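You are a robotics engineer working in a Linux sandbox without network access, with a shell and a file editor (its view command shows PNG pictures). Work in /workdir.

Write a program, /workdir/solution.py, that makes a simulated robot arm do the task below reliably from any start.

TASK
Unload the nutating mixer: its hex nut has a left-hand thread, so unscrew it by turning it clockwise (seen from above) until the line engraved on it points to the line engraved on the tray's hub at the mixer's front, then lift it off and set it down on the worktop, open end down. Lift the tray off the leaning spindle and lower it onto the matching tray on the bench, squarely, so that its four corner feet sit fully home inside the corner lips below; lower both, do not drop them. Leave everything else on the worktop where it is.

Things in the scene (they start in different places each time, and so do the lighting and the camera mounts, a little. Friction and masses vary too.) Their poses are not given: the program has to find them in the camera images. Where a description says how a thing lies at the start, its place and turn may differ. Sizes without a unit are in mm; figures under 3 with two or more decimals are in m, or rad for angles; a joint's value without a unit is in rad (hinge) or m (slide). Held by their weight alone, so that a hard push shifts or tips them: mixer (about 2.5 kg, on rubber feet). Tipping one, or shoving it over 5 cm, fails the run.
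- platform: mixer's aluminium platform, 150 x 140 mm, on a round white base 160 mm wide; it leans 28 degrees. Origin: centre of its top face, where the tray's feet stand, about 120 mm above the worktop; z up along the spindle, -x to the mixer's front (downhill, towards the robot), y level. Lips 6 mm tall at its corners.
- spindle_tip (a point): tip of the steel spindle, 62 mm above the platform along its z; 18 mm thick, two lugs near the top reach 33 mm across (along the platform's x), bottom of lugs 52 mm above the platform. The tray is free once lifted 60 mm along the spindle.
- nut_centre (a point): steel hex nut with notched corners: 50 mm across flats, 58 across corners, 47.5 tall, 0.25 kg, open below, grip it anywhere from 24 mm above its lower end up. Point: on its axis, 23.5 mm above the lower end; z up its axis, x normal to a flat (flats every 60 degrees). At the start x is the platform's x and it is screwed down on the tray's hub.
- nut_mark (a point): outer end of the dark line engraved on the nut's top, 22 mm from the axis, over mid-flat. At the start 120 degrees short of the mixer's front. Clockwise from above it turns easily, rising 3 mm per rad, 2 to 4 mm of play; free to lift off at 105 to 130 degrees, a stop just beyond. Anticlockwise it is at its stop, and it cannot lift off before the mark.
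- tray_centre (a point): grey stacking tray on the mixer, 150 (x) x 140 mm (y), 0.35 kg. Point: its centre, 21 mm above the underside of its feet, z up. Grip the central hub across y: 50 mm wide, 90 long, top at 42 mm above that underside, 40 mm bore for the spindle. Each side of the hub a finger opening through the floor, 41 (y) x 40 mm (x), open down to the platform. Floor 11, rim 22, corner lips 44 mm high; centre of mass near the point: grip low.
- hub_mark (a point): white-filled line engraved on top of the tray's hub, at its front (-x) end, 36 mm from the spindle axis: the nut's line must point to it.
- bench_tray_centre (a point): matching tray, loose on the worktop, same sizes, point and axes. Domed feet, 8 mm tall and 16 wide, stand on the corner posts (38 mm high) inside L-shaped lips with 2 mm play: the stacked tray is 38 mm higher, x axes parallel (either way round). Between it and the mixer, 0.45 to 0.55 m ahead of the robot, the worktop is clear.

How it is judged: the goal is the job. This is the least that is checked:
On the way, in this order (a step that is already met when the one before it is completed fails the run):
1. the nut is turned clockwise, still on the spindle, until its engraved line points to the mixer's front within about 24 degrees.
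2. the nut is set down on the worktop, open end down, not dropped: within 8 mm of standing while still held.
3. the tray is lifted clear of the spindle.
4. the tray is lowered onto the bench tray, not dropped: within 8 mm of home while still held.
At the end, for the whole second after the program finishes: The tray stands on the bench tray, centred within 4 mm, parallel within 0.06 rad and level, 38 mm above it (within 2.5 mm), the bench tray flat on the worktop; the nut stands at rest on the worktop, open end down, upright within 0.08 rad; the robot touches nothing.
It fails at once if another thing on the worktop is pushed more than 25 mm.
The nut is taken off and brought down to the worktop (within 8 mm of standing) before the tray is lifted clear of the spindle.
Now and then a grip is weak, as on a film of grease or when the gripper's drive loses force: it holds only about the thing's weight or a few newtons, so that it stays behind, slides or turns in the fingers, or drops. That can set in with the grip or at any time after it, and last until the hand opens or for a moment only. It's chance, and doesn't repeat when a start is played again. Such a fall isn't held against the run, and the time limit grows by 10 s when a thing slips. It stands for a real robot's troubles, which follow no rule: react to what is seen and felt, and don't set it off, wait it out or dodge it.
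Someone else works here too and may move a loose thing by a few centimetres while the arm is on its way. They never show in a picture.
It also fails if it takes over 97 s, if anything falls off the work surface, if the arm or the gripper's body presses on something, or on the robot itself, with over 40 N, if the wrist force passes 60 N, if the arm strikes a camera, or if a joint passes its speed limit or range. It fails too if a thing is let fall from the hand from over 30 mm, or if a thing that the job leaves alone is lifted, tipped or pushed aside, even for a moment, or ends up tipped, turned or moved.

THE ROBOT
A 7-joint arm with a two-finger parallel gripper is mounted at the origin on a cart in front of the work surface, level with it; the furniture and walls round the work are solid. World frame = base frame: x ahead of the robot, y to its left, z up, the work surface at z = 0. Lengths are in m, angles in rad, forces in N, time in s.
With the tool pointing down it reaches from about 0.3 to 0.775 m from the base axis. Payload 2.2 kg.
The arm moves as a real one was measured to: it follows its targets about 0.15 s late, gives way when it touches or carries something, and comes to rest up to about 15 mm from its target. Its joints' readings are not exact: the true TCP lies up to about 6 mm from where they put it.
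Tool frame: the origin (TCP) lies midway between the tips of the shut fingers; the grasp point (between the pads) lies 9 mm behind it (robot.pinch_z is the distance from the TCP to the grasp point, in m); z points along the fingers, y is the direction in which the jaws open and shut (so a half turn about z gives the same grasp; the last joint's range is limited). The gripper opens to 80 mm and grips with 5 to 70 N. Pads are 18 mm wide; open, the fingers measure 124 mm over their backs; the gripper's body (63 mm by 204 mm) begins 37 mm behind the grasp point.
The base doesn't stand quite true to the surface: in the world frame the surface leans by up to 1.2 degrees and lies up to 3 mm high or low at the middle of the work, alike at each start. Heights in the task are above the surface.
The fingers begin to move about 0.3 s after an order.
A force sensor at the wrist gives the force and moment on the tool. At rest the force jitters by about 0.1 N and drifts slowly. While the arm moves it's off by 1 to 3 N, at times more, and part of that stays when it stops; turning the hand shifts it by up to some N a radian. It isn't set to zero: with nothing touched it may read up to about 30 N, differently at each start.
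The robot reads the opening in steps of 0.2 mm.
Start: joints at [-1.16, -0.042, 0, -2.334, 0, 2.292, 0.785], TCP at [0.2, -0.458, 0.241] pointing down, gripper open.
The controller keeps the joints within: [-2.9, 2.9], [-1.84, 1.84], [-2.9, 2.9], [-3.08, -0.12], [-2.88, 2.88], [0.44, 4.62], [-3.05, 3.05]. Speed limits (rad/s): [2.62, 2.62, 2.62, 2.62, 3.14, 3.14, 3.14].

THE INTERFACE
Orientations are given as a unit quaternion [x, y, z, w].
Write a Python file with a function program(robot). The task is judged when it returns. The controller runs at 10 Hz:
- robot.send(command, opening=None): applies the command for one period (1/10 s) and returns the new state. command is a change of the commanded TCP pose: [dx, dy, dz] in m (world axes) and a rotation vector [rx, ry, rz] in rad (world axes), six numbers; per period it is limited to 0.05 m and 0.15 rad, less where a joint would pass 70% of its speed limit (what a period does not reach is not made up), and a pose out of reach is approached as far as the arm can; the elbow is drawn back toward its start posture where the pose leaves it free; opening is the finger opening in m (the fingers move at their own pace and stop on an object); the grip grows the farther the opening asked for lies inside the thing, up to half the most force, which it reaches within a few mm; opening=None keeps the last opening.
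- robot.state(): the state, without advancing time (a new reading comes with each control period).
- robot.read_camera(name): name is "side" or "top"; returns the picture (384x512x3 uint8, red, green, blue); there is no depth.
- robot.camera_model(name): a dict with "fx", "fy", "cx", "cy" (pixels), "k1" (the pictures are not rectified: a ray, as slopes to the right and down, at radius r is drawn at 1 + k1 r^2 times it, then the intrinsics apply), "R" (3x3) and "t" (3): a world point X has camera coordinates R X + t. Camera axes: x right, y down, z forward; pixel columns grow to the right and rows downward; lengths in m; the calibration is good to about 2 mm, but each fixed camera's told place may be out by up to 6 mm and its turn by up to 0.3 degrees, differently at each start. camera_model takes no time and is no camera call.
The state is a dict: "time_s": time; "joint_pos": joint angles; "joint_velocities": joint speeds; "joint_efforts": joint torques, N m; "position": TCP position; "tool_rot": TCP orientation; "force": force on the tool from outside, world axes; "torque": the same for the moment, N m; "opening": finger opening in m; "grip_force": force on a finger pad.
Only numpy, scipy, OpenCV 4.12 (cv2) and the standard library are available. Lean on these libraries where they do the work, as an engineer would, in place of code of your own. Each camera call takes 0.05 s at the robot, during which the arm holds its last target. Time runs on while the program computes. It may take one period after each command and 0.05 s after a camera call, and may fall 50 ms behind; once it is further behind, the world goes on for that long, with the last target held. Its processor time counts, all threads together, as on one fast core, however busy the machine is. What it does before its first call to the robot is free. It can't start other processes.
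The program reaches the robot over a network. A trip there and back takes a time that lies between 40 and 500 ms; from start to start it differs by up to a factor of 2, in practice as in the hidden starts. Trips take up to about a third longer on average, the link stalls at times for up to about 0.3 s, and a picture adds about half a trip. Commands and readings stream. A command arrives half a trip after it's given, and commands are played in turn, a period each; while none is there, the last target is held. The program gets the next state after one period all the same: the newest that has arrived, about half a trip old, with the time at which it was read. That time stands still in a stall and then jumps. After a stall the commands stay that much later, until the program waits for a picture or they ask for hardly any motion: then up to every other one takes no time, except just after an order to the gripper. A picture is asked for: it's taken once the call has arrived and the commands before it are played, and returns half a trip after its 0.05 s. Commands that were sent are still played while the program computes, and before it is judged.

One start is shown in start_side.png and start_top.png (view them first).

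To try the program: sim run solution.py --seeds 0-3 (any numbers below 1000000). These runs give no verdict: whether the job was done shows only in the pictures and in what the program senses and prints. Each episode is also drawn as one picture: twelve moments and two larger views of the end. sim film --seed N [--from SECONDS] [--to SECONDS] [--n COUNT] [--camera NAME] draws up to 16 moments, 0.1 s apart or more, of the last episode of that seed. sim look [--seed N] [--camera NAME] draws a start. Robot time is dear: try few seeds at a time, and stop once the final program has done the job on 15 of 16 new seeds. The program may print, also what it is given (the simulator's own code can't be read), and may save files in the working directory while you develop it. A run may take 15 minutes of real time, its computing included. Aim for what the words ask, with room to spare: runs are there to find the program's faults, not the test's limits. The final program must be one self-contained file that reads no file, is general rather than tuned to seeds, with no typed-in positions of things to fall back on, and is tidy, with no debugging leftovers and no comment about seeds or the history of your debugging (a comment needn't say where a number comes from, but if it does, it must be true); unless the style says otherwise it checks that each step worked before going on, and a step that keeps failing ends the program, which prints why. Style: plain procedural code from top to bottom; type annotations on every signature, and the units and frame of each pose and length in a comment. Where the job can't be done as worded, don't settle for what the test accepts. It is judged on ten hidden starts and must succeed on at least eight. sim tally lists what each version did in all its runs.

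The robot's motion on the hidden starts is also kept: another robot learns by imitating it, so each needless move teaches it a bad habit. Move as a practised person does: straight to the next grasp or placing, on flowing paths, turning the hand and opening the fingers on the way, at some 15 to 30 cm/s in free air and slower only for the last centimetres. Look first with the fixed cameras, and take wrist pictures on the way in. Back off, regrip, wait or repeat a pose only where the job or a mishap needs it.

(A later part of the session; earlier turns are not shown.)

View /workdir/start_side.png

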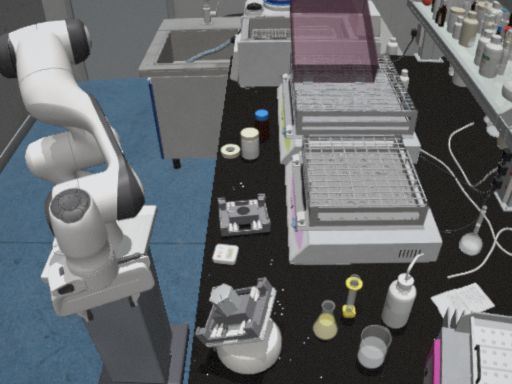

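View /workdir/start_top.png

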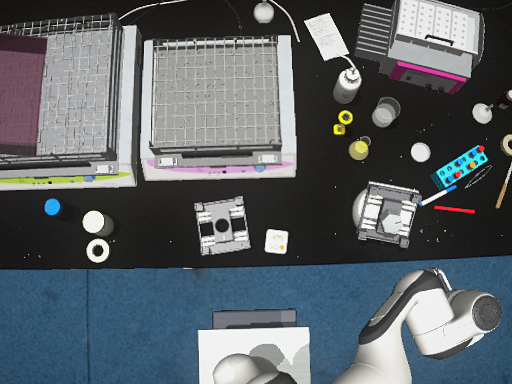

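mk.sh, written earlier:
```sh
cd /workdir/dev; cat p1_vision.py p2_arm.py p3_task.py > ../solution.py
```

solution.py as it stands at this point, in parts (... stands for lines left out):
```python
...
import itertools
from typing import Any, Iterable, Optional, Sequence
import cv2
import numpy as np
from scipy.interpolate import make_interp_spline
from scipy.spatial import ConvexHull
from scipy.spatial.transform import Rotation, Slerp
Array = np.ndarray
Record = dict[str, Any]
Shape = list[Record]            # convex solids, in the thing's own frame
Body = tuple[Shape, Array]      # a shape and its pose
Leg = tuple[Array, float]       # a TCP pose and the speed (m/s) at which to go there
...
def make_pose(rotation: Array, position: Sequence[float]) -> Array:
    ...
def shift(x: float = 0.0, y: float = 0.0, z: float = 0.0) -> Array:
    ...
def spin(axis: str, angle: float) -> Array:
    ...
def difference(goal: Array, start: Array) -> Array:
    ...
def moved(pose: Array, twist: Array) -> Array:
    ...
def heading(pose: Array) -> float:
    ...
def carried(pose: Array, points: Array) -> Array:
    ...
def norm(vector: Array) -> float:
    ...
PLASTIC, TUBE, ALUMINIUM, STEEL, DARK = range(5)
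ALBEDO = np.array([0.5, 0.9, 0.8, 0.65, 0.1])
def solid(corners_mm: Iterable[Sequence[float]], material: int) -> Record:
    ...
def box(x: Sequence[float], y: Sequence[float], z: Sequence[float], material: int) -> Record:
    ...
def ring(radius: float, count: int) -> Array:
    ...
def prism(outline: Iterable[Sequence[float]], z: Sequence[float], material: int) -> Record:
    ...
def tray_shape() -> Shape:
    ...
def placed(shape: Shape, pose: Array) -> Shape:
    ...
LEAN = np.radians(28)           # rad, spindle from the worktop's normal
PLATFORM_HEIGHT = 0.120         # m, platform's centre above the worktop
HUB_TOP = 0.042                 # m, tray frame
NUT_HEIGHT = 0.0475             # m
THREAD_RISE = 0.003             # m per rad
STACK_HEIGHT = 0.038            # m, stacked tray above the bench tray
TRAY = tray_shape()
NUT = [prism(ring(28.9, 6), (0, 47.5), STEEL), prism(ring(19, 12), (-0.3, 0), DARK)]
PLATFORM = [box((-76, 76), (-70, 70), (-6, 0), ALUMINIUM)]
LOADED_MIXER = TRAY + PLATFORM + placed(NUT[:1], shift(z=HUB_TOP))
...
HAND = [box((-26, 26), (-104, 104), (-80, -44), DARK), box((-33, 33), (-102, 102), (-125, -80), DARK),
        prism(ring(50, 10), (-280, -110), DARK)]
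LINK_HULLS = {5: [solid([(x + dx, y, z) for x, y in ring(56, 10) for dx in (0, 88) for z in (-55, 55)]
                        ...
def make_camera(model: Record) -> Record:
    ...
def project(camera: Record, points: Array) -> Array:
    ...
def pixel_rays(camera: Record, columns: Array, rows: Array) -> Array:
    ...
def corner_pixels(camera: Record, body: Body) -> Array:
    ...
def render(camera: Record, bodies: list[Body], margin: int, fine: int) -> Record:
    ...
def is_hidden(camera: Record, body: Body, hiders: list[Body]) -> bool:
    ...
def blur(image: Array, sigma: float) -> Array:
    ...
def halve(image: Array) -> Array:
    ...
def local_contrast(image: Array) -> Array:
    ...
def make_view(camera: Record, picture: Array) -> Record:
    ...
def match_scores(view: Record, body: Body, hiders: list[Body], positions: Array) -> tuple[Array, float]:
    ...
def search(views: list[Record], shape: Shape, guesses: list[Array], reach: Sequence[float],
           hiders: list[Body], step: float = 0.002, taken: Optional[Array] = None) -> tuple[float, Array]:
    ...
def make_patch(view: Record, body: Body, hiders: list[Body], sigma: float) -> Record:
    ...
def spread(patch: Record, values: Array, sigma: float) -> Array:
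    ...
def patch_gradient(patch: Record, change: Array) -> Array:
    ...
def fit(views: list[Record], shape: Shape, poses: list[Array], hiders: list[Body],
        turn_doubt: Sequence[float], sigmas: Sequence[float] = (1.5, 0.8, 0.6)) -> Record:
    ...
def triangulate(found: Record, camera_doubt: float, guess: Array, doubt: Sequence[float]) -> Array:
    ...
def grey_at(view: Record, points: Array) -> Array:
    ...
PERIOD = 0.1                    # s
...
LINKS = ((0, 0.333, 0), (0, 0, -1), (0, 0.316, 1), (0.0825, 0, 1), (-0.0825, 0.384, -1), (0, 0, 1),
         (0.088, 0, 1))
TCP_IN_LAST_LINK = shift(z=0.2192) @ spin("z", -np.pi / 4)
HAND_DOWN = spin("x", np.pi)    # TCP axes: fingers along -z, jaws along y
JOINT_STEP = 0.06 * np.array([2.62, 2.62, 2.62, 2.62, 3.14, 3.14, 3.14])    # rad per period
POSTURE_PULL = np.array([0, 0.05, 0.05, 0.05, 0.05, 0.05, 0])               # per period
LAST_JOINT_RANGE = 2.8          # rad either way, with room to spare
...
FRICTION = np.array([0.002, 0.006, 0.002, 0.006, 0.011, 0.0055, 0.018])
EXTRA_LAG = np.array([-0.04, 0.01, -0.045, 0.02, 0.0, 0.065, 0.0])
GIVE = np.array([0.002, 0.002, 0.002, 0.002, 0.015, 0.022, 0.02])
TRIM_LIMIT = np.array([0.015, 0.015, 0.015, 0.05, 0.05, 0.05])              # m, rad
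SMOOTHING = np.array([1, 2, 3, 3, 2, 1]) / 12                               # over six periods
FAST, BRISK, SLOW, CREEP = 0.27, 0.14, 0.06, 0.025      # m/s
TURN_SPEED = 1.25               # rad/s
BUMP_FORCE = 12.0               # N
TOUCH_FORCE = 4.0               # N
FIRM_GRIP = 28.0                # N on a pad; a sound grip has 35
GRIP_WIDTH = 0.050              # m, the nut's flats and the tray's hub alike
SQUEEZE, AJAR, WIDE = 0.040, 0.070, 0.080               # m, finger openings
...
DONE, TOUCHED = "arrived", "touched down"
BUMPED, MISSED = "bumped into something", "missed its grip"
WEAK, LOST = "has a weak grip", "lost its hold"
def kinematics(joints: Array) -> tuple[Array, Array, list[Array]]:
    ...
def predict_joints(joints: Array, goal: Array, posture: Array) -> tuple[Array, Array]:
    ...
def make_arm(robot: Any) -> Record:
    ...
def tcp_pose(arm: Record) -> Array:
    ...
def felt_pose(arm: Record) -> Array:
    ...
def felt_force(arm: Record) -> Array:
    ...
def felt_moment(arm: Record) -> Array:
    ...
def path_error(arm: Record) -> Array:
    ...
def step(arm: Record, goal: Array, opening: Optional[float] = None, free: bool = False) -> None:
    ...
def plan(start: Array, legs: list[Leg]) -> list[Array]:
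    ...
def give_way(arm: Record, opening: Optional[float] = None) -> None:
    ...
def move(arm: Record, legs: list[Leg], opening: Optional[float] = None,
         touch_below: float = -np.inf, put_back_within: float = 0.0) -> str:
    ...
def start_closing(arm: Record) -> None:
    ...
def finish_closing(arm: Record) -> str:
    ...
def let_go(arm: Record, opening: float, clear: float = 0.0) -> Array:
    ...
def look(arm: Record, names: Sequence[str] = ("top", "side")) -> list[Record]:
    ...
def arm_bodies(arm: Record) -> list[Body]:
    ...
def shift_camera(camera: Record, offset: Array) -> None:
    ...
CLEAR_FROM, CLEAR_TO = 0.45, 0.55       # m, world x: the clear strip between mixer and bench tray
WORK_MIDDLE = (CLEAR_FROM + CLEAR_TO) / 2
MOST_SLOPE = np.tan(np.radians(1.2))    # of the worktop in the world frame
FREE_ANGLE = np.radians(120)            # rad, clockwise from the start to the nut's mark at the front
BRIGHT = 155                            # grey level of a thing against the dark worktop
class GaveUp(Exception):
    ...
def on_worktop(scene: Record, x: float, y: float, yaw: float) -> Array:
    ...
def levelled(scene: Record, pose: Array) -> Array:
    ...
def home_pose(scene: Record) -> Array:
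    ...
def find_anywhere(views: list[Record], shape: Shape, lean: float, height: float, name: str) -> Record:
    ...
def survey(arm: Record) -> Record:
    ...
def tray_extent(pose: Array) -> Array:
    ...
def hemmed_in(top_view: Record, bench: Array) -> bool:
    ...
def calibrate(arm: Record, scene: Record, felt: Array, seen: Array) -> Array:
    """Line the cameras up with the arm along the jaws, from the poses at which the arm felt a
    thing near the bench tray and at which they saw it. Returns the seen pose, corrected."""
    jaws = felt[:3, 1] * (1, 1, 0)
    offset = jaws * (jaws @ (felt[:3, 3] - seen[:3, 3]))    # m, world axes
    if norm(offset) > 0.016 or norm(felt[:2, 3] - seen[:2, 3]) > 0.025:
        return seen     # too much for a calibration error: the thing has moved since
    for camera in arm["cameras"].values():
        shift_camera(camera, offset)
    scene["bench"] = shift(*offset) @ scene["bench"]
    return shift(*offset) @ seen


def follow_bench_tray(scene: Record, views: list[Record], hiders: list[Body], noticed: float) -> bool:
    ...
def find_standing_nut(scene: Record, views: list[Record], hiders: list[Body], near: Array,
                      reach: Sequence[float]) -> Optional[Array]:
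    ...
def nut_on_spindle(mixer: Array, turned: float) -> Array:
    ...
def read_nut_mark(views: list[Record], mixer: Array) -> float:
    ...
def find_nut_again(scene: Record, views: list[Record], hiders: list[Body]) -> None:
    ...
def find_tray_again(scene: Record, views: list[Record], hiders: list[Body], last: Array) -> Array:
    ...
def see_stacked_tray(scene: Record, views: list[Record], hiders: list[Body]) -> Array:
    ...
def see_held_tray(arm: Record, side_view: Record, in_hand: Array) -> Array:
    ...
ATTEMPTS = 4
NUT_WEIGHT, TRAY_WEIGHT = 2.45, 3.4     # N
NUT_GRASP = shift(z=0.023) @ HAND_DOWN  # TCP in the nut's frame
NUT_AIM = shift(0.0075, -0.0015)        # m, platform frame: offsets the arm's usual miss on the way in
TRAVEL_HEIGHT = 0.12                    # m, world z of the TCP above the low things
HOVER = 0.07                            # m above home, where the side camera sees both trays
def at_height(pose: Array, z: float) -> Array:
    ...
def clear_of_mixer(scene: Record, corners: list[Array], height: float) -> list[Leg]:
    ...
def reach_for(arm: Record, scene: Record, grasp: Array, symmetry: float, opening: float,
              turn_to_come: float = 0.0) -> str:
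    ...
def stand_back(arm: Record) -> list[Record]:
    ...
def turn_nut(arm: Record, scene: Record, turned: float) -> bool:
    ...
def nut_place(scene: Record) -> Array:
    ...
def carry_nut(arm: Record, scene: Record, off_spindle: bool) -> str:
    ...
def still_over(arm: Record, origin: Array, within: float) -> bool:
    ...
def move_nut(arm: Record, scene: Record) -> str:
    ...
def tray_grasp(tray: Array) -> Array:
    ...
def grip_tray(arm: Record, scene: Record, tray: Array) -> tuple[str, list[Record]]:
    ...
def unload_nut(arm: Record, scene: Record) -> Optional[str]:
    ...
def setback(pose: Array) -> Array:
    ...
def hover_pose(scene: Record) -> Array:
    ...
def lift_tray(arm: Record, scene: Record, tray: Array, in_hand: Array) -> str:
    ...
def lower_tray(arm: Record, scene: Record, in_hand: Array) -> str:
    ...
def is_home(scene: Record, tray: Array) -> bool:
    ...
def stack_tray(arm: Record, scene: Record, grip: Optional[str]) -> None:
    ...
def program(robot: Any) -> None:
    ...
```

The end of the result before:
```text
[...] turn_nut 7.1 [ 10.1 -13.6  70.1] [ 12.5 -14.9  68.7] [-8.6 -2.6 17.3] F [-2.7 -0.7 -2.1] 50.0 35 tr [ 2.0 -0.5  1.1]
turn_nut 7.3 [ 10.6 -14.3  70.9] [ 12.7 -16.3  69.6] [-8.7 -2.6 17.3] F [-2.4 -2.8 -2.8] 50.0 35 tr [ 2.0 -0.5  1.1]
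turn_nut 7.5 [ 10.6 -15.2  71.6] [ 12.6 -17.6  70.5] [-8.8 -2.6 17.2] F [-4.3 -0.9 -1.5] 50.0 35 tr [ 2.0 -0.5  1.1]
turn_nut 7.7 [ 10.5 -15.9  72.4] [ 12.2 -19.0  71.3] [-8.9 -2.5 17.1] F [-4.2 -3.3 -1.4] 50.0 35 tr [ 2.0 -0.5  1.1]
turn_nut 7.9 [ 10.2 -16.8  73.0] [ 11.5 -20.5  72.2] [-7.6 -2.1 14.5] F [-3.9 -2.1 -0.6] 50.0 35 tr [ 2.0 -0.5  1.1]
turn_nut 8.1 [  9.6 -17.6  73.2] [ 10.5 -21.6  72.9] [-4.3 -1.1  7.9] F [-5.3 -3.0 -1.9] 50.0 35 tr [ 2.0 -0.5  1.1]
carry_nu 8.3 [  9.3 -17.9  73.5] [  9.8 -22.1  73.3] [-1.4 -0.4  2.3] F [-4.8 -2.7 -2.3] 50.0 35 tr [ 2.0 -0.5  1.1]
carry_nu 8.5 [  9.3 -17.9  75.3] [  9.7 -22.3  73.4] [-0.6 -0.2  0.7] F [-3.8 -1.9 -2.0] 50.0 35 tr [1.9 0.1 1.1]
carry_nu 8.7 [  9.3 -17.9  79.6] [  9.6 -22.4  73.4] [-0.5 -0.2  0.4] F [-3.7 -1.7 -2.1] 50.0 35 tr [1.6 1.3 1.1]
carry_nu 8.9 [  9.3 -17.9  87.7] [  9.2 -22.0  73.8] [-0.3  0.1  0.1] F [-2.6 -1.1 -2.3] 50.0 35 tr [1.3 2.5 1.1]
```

```bash
cd /workdir/dev; sed -i 's/norm(felt\[:2, 3\] - seen\[:2, 3\]) > 0.025:/norm(felt[:2, 3] - seen[:2, 3]) > 0.03:/' p3_task.py; sh mk.sh; awk 'length>110' ../solution.py; cd ..; sim run solution.py --seeds 104-109 | sed 's/(forces smoothed.*limit)//' | grep -v "printed:"
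```

```text
seed 104: ran (30.07 s, 0.95 s of it while the program computed)
  peaks : {'wrist_N': 12.13, 'joint_speed': 0.44}
    Done: the nut stands on the worktop and the tray sits home on the bench tray.
seed 105: ran (30.78 s, 0.92 s of it while the program computed)
  peaks : {'wrist_N': 16.62, 'joint_speed': 0.44}; upsets: ['bench_tray was moved 29 mm at 11.8 s']
    Done: the nut stands on the worktop and the tray sits home on the bench tray.
seed 106: ran (29.98 s, 0.88 s of it while the program computed)
  peaks : {'wrist_N': 17.07, 'joint_speed': 0.48}
    Done: the nut stands on the worktop and the tray sits home on the bench tray.
seed 107: ran (27.22 s, 1.07 s of it while the program computed)
  peaks : {'wrist_N': 14.35, 'joint_speed': 0.41}
    Done: the nut stands on the worktop and the tray sits home on the bench tray.
seed 108: ran (26.89 s, 1.06 s of it while the program computed)
  peaks : {'wrist_N': 16.29, 'joint_speed': 0.6}; upsets: ['bench_tray was moved 27 mm at 10.3 s']
    Done: the nut stands on the worktop and the tray sits home on the bench tray.
seed 109: ran (26.05 s, 0.71 s of it while the program computed)
  peaks : {'wrist_N': 14.06, 'joint_speed': 0.45}
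    Done: the nut stands on the worktop and the tray sits home on the bench tray.
seed 104 drawn, picture: /workdir/pics/film_125_104.png
seed 105 drawn, picture: /workdir/pics/film_125_105.png
seed 106 drawn, picture: /workdir/pics/film_125_106.png
seed 107 drawn, picture: /workdir/pics/film_125_107.png
seed 108 drawn, picture: /workdir/pics/film_125_108.png
seed 109 drawn, picture: /workdir/pics/film_125_109.png
6 run
```

```bash
cd /workdir; sim run solution.py --seeds 110-114 | sed 's/(forces smoothed.*limit)//' | grep -v "printed:\|drawn"; cat > dev/ends.py <<'E'
import cv2,glob,sys,os,numpy as np
T=[]
for s in sys.argv[1:]:
    f=max(glob.glob(f'/workdir/pics/film_*_{s}.png'),key=os.path.getmtime);im=cv2.imread(f)[675:]
    a=cv2.resize(im[160:310,110:490],None,fx=2,fy=2,interpolation=cv2.INTER_CUBIC);b=cv2.resize(im[130:410,810:1030],(330,420),interpolation=cv2.INTER_CUBIC)
    a=np.vstack([a,np.zeros((120,760,3),np.uint8)]);cv2.putText(a,s,(10,380),0,1.5,(0,255,255),2);T.append(np.hstack([a,b]))
T+=[T[0]*0]*(len(T)%2);cv2.imwrite('/workdir/dev/z.png',np.vstack([np.hstack(T[i:i+2]) for i in range(0,len(T),2)]))
E
python3 dev/ends.py 104 105 106 107 108 109
```

View /workdir/dev/z.png

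```text
seed 110: ran (26.21 s, 0.68 s of it while the program computed)
  peaks : {'wrist_N': 10.25, 'joint_speed': 0.4}
    Done: the nut stands on the worktop and the tray sits home on the bench tray.
seed 111: ran (28.24 s, 0.96 s of it while the program computed)
  peaks : {'wrist_N': 12.07, 'joint_speed': 0.46}
    Done: the nut stands on the worktop and the tray sits home on the bench tray.
seed 112: ran (28.52 s, 0.79 s of it while the program computed)
  peaks : {'wrist_N': 14.98, 'joint_speed': 0.4}
    Done: the nut stands on the worktop and the tray sits home on the bench tray.
seed 113: ran (30.4 s, 0.96 s of it while the program computed)
  peaks : {'wrist_N': 11.45, 'joint_speed': 0.44}
    Done: the nut stands on the worktop and the tray sits home on the bench tray.
seed 114: ran (25.02 s, 0.78 s of it while the program computed)
  peaks : {'wrist_N': 11.34, 'joint_speed': 0.52}
    Done: the nut stands on the worktop and the tray sits home on the bench tray.
5 run
```

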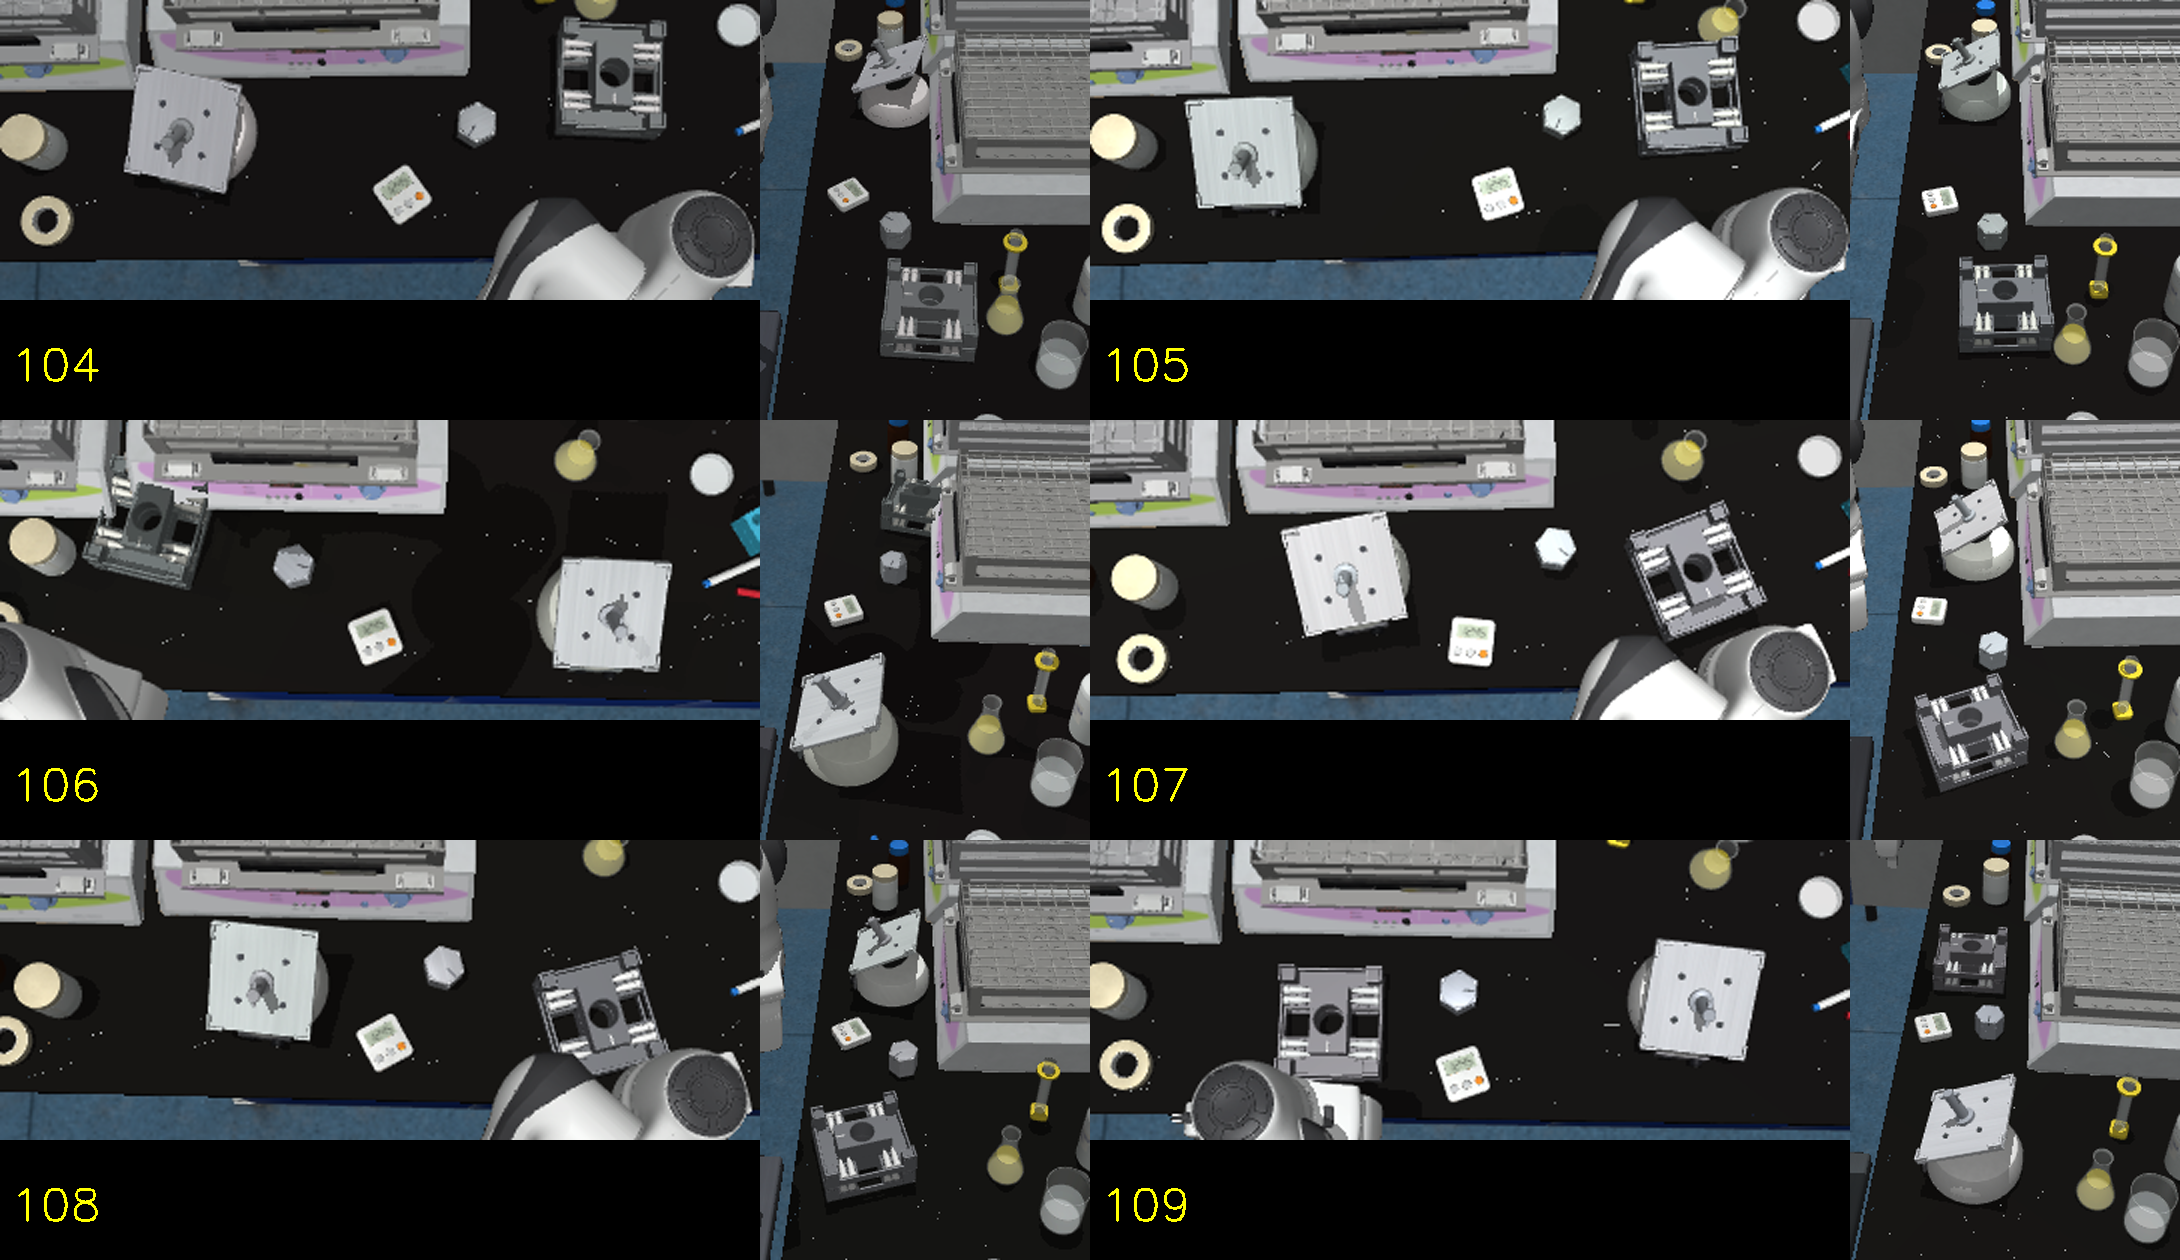

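```bash
cd /workdir; python3 - <<'E'
import ast,re
src=open('solution.py').read();t=ast.parse(src)
for n in ast.walk(t):
    if isinstance(n,ast.FunctionDef):
        if n.returns is None or any(a.annotation is None for a in n.args.args): print('annot',n.name)
        if not ast.get_docstring(n): print('doc',n.name)
        used={x.id for x in ast.walk(n) if isinstance(x,ast.Name) and isinstance(x.ctx,ast.Load)}
        for v in [a.arg for a in n.args.args]+[x.id for x in ast.walk(n) if isinstance(x,ast.Name) and isinstance(x.ctx,ast.Store)]:
            if v not in used and v!='_': print('unused',n.name,v)
    if isinstance(n,ast.Lambda): print('lambda',n.lineno)
names=[n.name for n in t.body if isinstance(n,ast.FunctionDef)]+[x.id for n in t.body if isinstance(n,ast.Assign) for x in ast.walk(n) if isinstance(x,ast.Name) and isinstance(x.ctx,ast.Store)]
print([n for n in names if len(re.findall(r'\b'+n+r'\b',src))<2], re.findall(r'(?i)seed|debug|open\(|todo',src))
E
sim run solution.py --seeds 115-119 | sed 's/(forces smoothed.*limit)//' | grep -v "printed:\|drawn"; python3 dev/ends.py 110 111 112 113 114 115 116 117 118 119; sim tally | tail -4
```

View /workdir/dev/z.png

```text
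['program'] []
seed 115: ran (26.22 s, 0.82 s of it while the program computed)
  peaks : {'wrist_N': 11.81, 'joint_speed': 0.46}
    Done: the nut stands on the worktop and the tray sits home on the bench tray.
seed 116: ran (29.46 s, 0.89 s of it while the program computed)
  peaks : {'wrist_N': 21.31, 'joint_speed': 0.43}
    Done: the nut stands on the worktop and the tray sits home on the bench tray.
seed 117: ran (29.56 s, 0.9 s of it while the program computed)
  peaks : {'wrist_N': 12.5, 'joint_speed': 0.48}; upsets: ['bench_tray was moved 29 mm at 10.6 s']
    Done: the nut stands on the worktop and the tray sits home on the bench tray.
seed 118: ran (27.07 s, 0.78 s of it while the program computed)
  peaks : {'wrist_N': 13.77, 'joint_speed': 0.37}; upsets: ['bench_tray was moved 15 mm at 9.8 s']
    Done: the nut stands on the worktop and the tray sits home on the bench tray.
seed 119: ran (30.14 s, 0.8 s of it while the program computed)
  peaks : {'wrist_N': 13.74, 'joint_speed': 0.4}; upsets: ['bench_tray was moved 27 mm at 20.5 s']
    Done: the nut stands on the worktop and the tray sits home on the bench tray.
5 run
version 28, dev/logged.py: 2 runs, on seeds 12,103; peak wrist force 15 N, highest fall 0 mm, largest shift of a thing to be left alone 0 mm
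version 29, dev/logged.py: 1 runs, on seeds 103; peak wrist force 23 N, highest fall 0 mm, largest shift of a thing to be left alone 0 mm
version 30, dev/logged.py: 1 runs, on seeds 103; peak wrist force 22 N, highest fall 0 mm, largest shift of a thing to be left alone 0 mm
version 31, solution.py as it stands: 16 runs, on seeds 104-119; peak wrist force 21 N, highest fall 1 mm, largest shift of a thing to be left alone 0 mm
```

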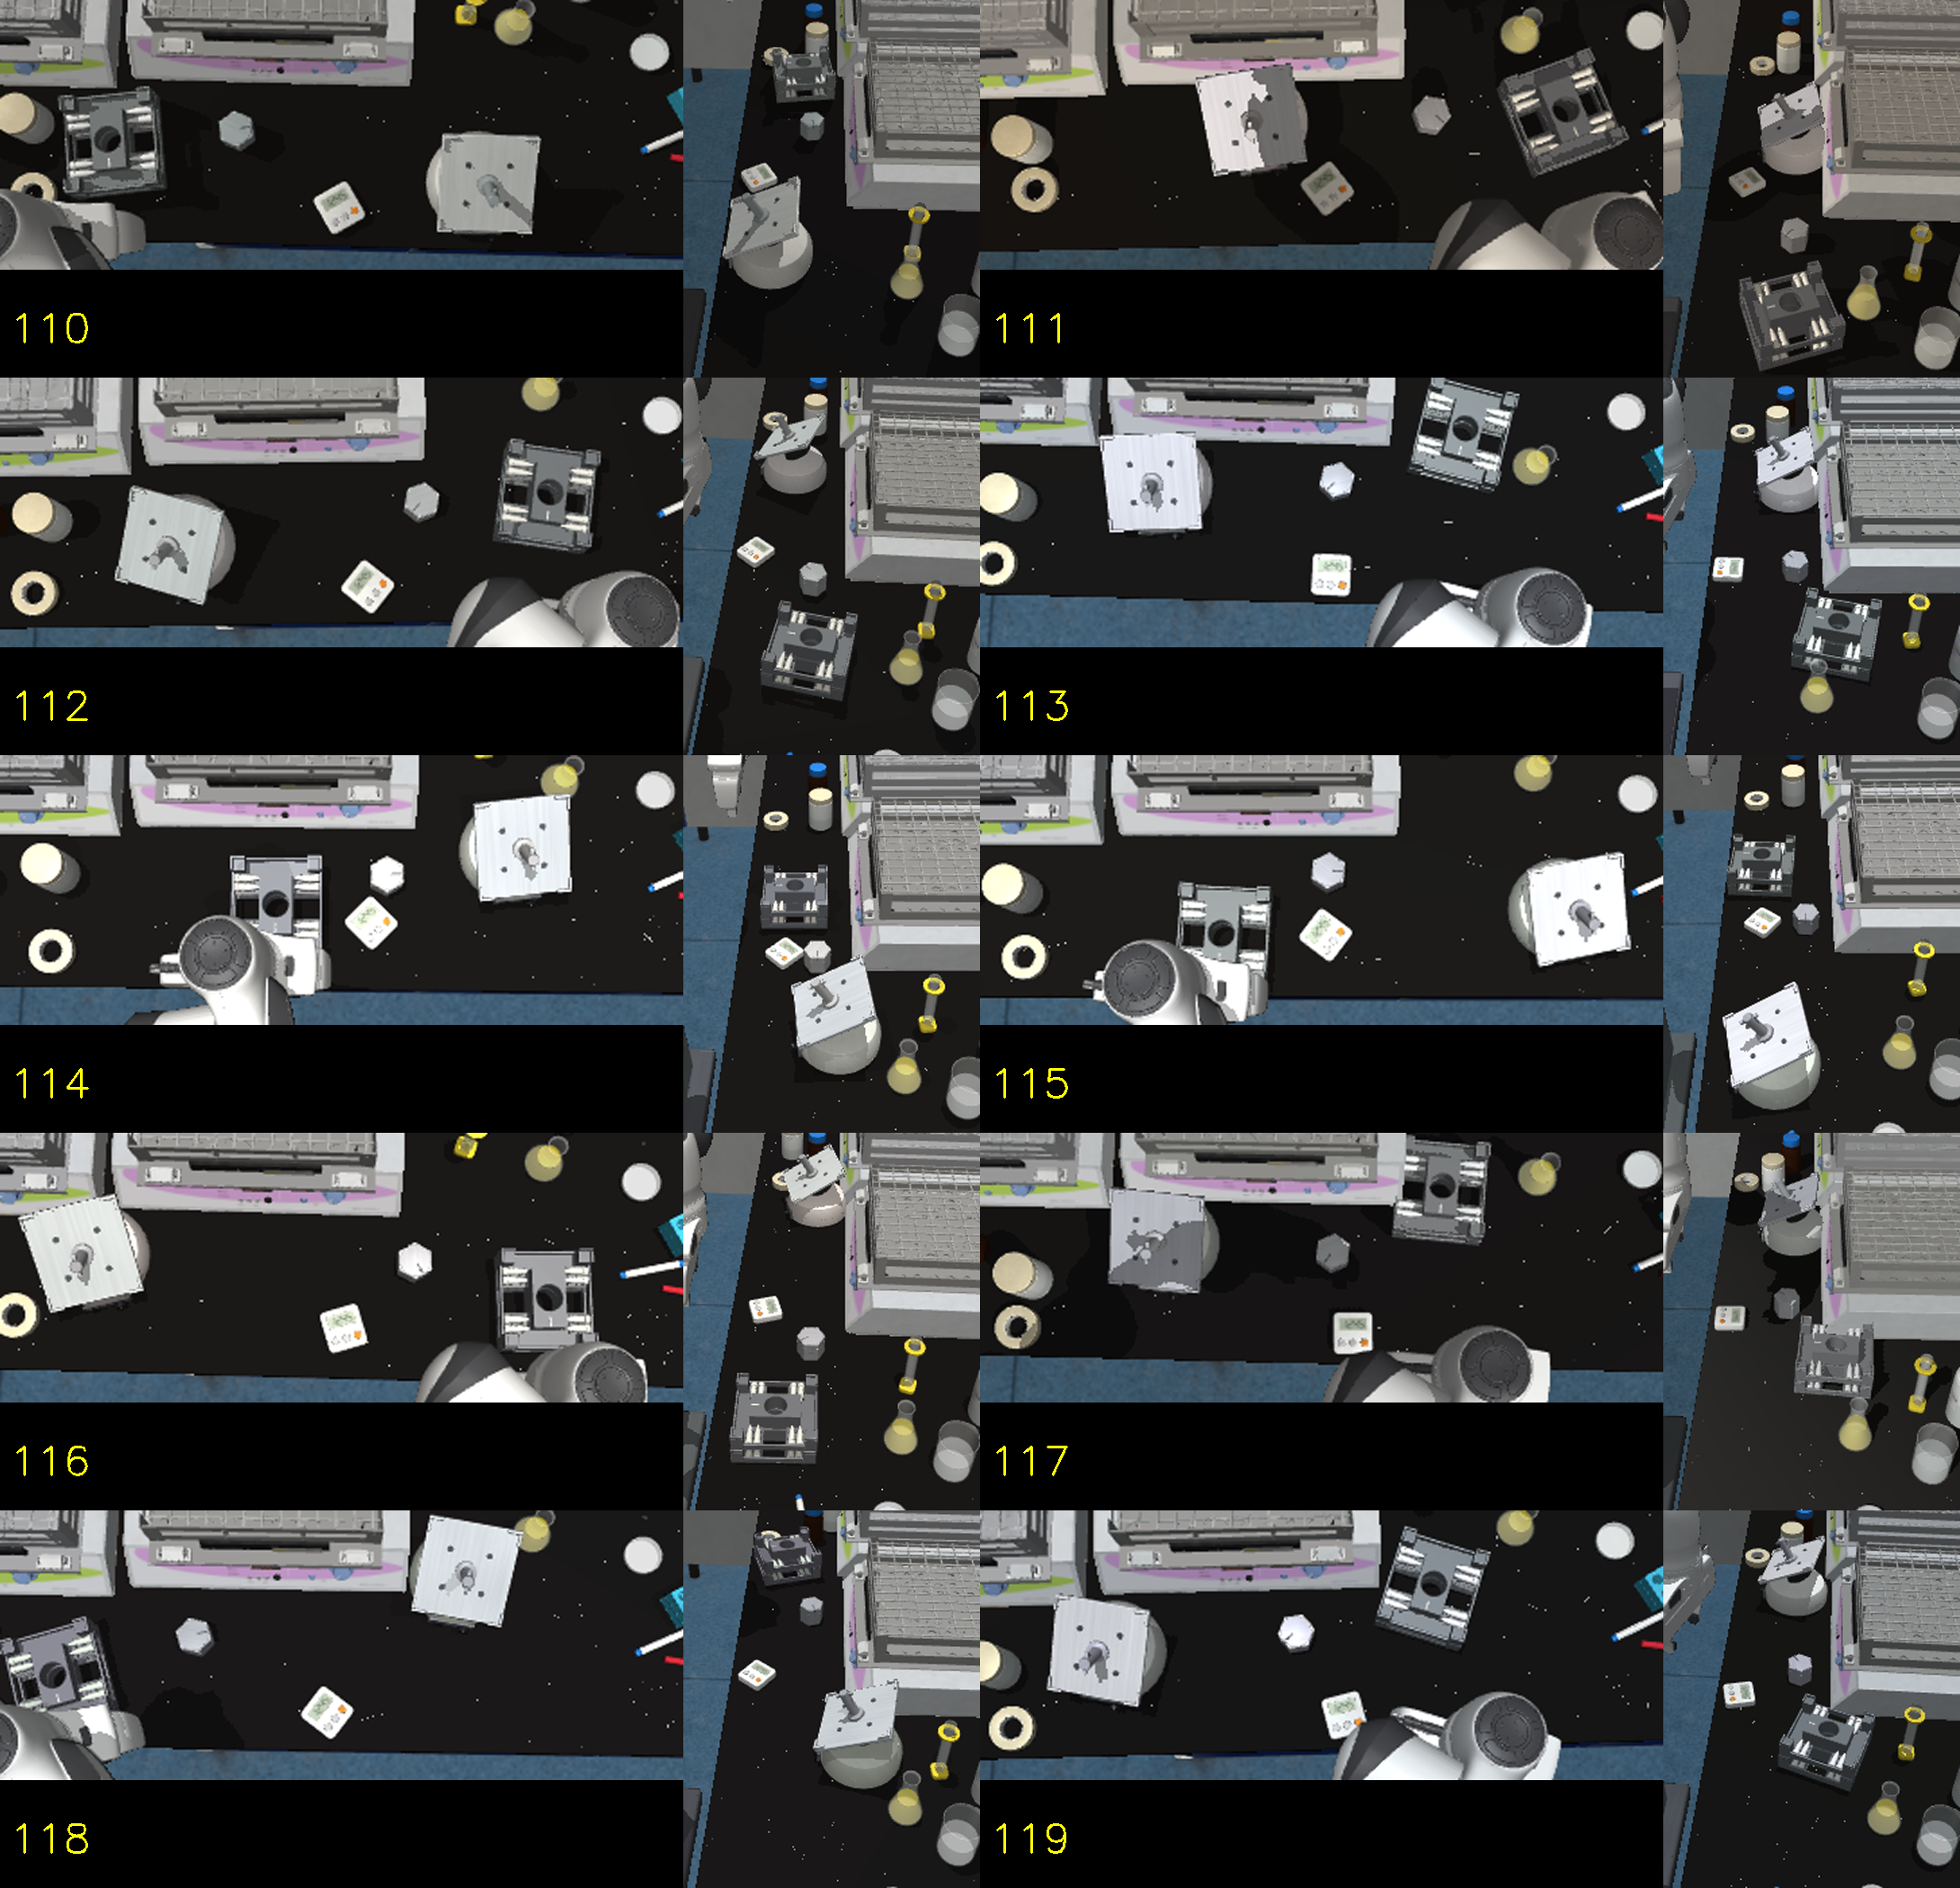

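```bash
cd /workdir; sim tally | cut -c1-200; cat dev/p1_vision.py dev/p2_arm.py dev/p3_task.py | cmp - solution.py && wc -l solution.py
```

```text
versions 1-19: 102 runs
version 20, dev/logged.py: 1 runs, on seeds 30; peak wrist force 4 N, highest fall 966 mm, largest shift of a thing to be left alone 0 mm
version 21, dev/logged.py: 1 runs, on seeds 31; peak wrist force 21 N, highest fall 0 mm, largest shift of a thing to be left alone 0 mm
version 22, dev/logged.py: 2 runs, on seeds 30,32; peak wrist force 14 N, highest fall 0 mm, largest shift of a thing to be left alone 0 mm
version 23, dev/logged.py: 1 runs, on seeds 33; peak wrist force 11 N, highest fall 0 mm, largest shift of a thing to be left alone 0 mm
version 24, dev/logged.py: 2 runs, on seeds 30,32; peak wrist force 15 N, highest fall 0 mm, largest shift of a thing to be left alone 0 mm
version 25, dev/logged.py: 1 runs, on seeds 34; peak wrist force 17 N, highest fall 76 mm, largest shift of a thing to be left alone 0 mm
version 26, solution.py: 4 runs, on seeds 100-103; peak wrist force 26 N, highest fall 0 mm, largest shift of a thing to be left alone 0 mm
version 27, dev/logged.py: 1 runs, on seeds 103; peak wrist force 25 N, highest fall 0 mm, largest shift of a thing to be left alone 0 mm
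version 28, dev/logged.py: 2 runs, on seeds 12,103; peak wrist force 15 N, highest fall 0 mm, largest shift of a thing to be left alone 0 mm
version 29, dev/logged.py: 1 runs, on seeds 103; peak wrist force 23 N, highest fall 0 mm, largest shift of a thing to be left alone 0 mm
version 30, dev/logged.py: 1 runs, on seeds 103; peak wrist force 22 N, highest fall 0 mm, largest shift of a thing to be left alone 0 mm
version 31, solution.py as it stands: 16 runs, on seeds 104-119; peak wrist force 21 N, highest fall 1 mm, largest shift of a thing to be left alone 0 mm
1205 solution.py
```

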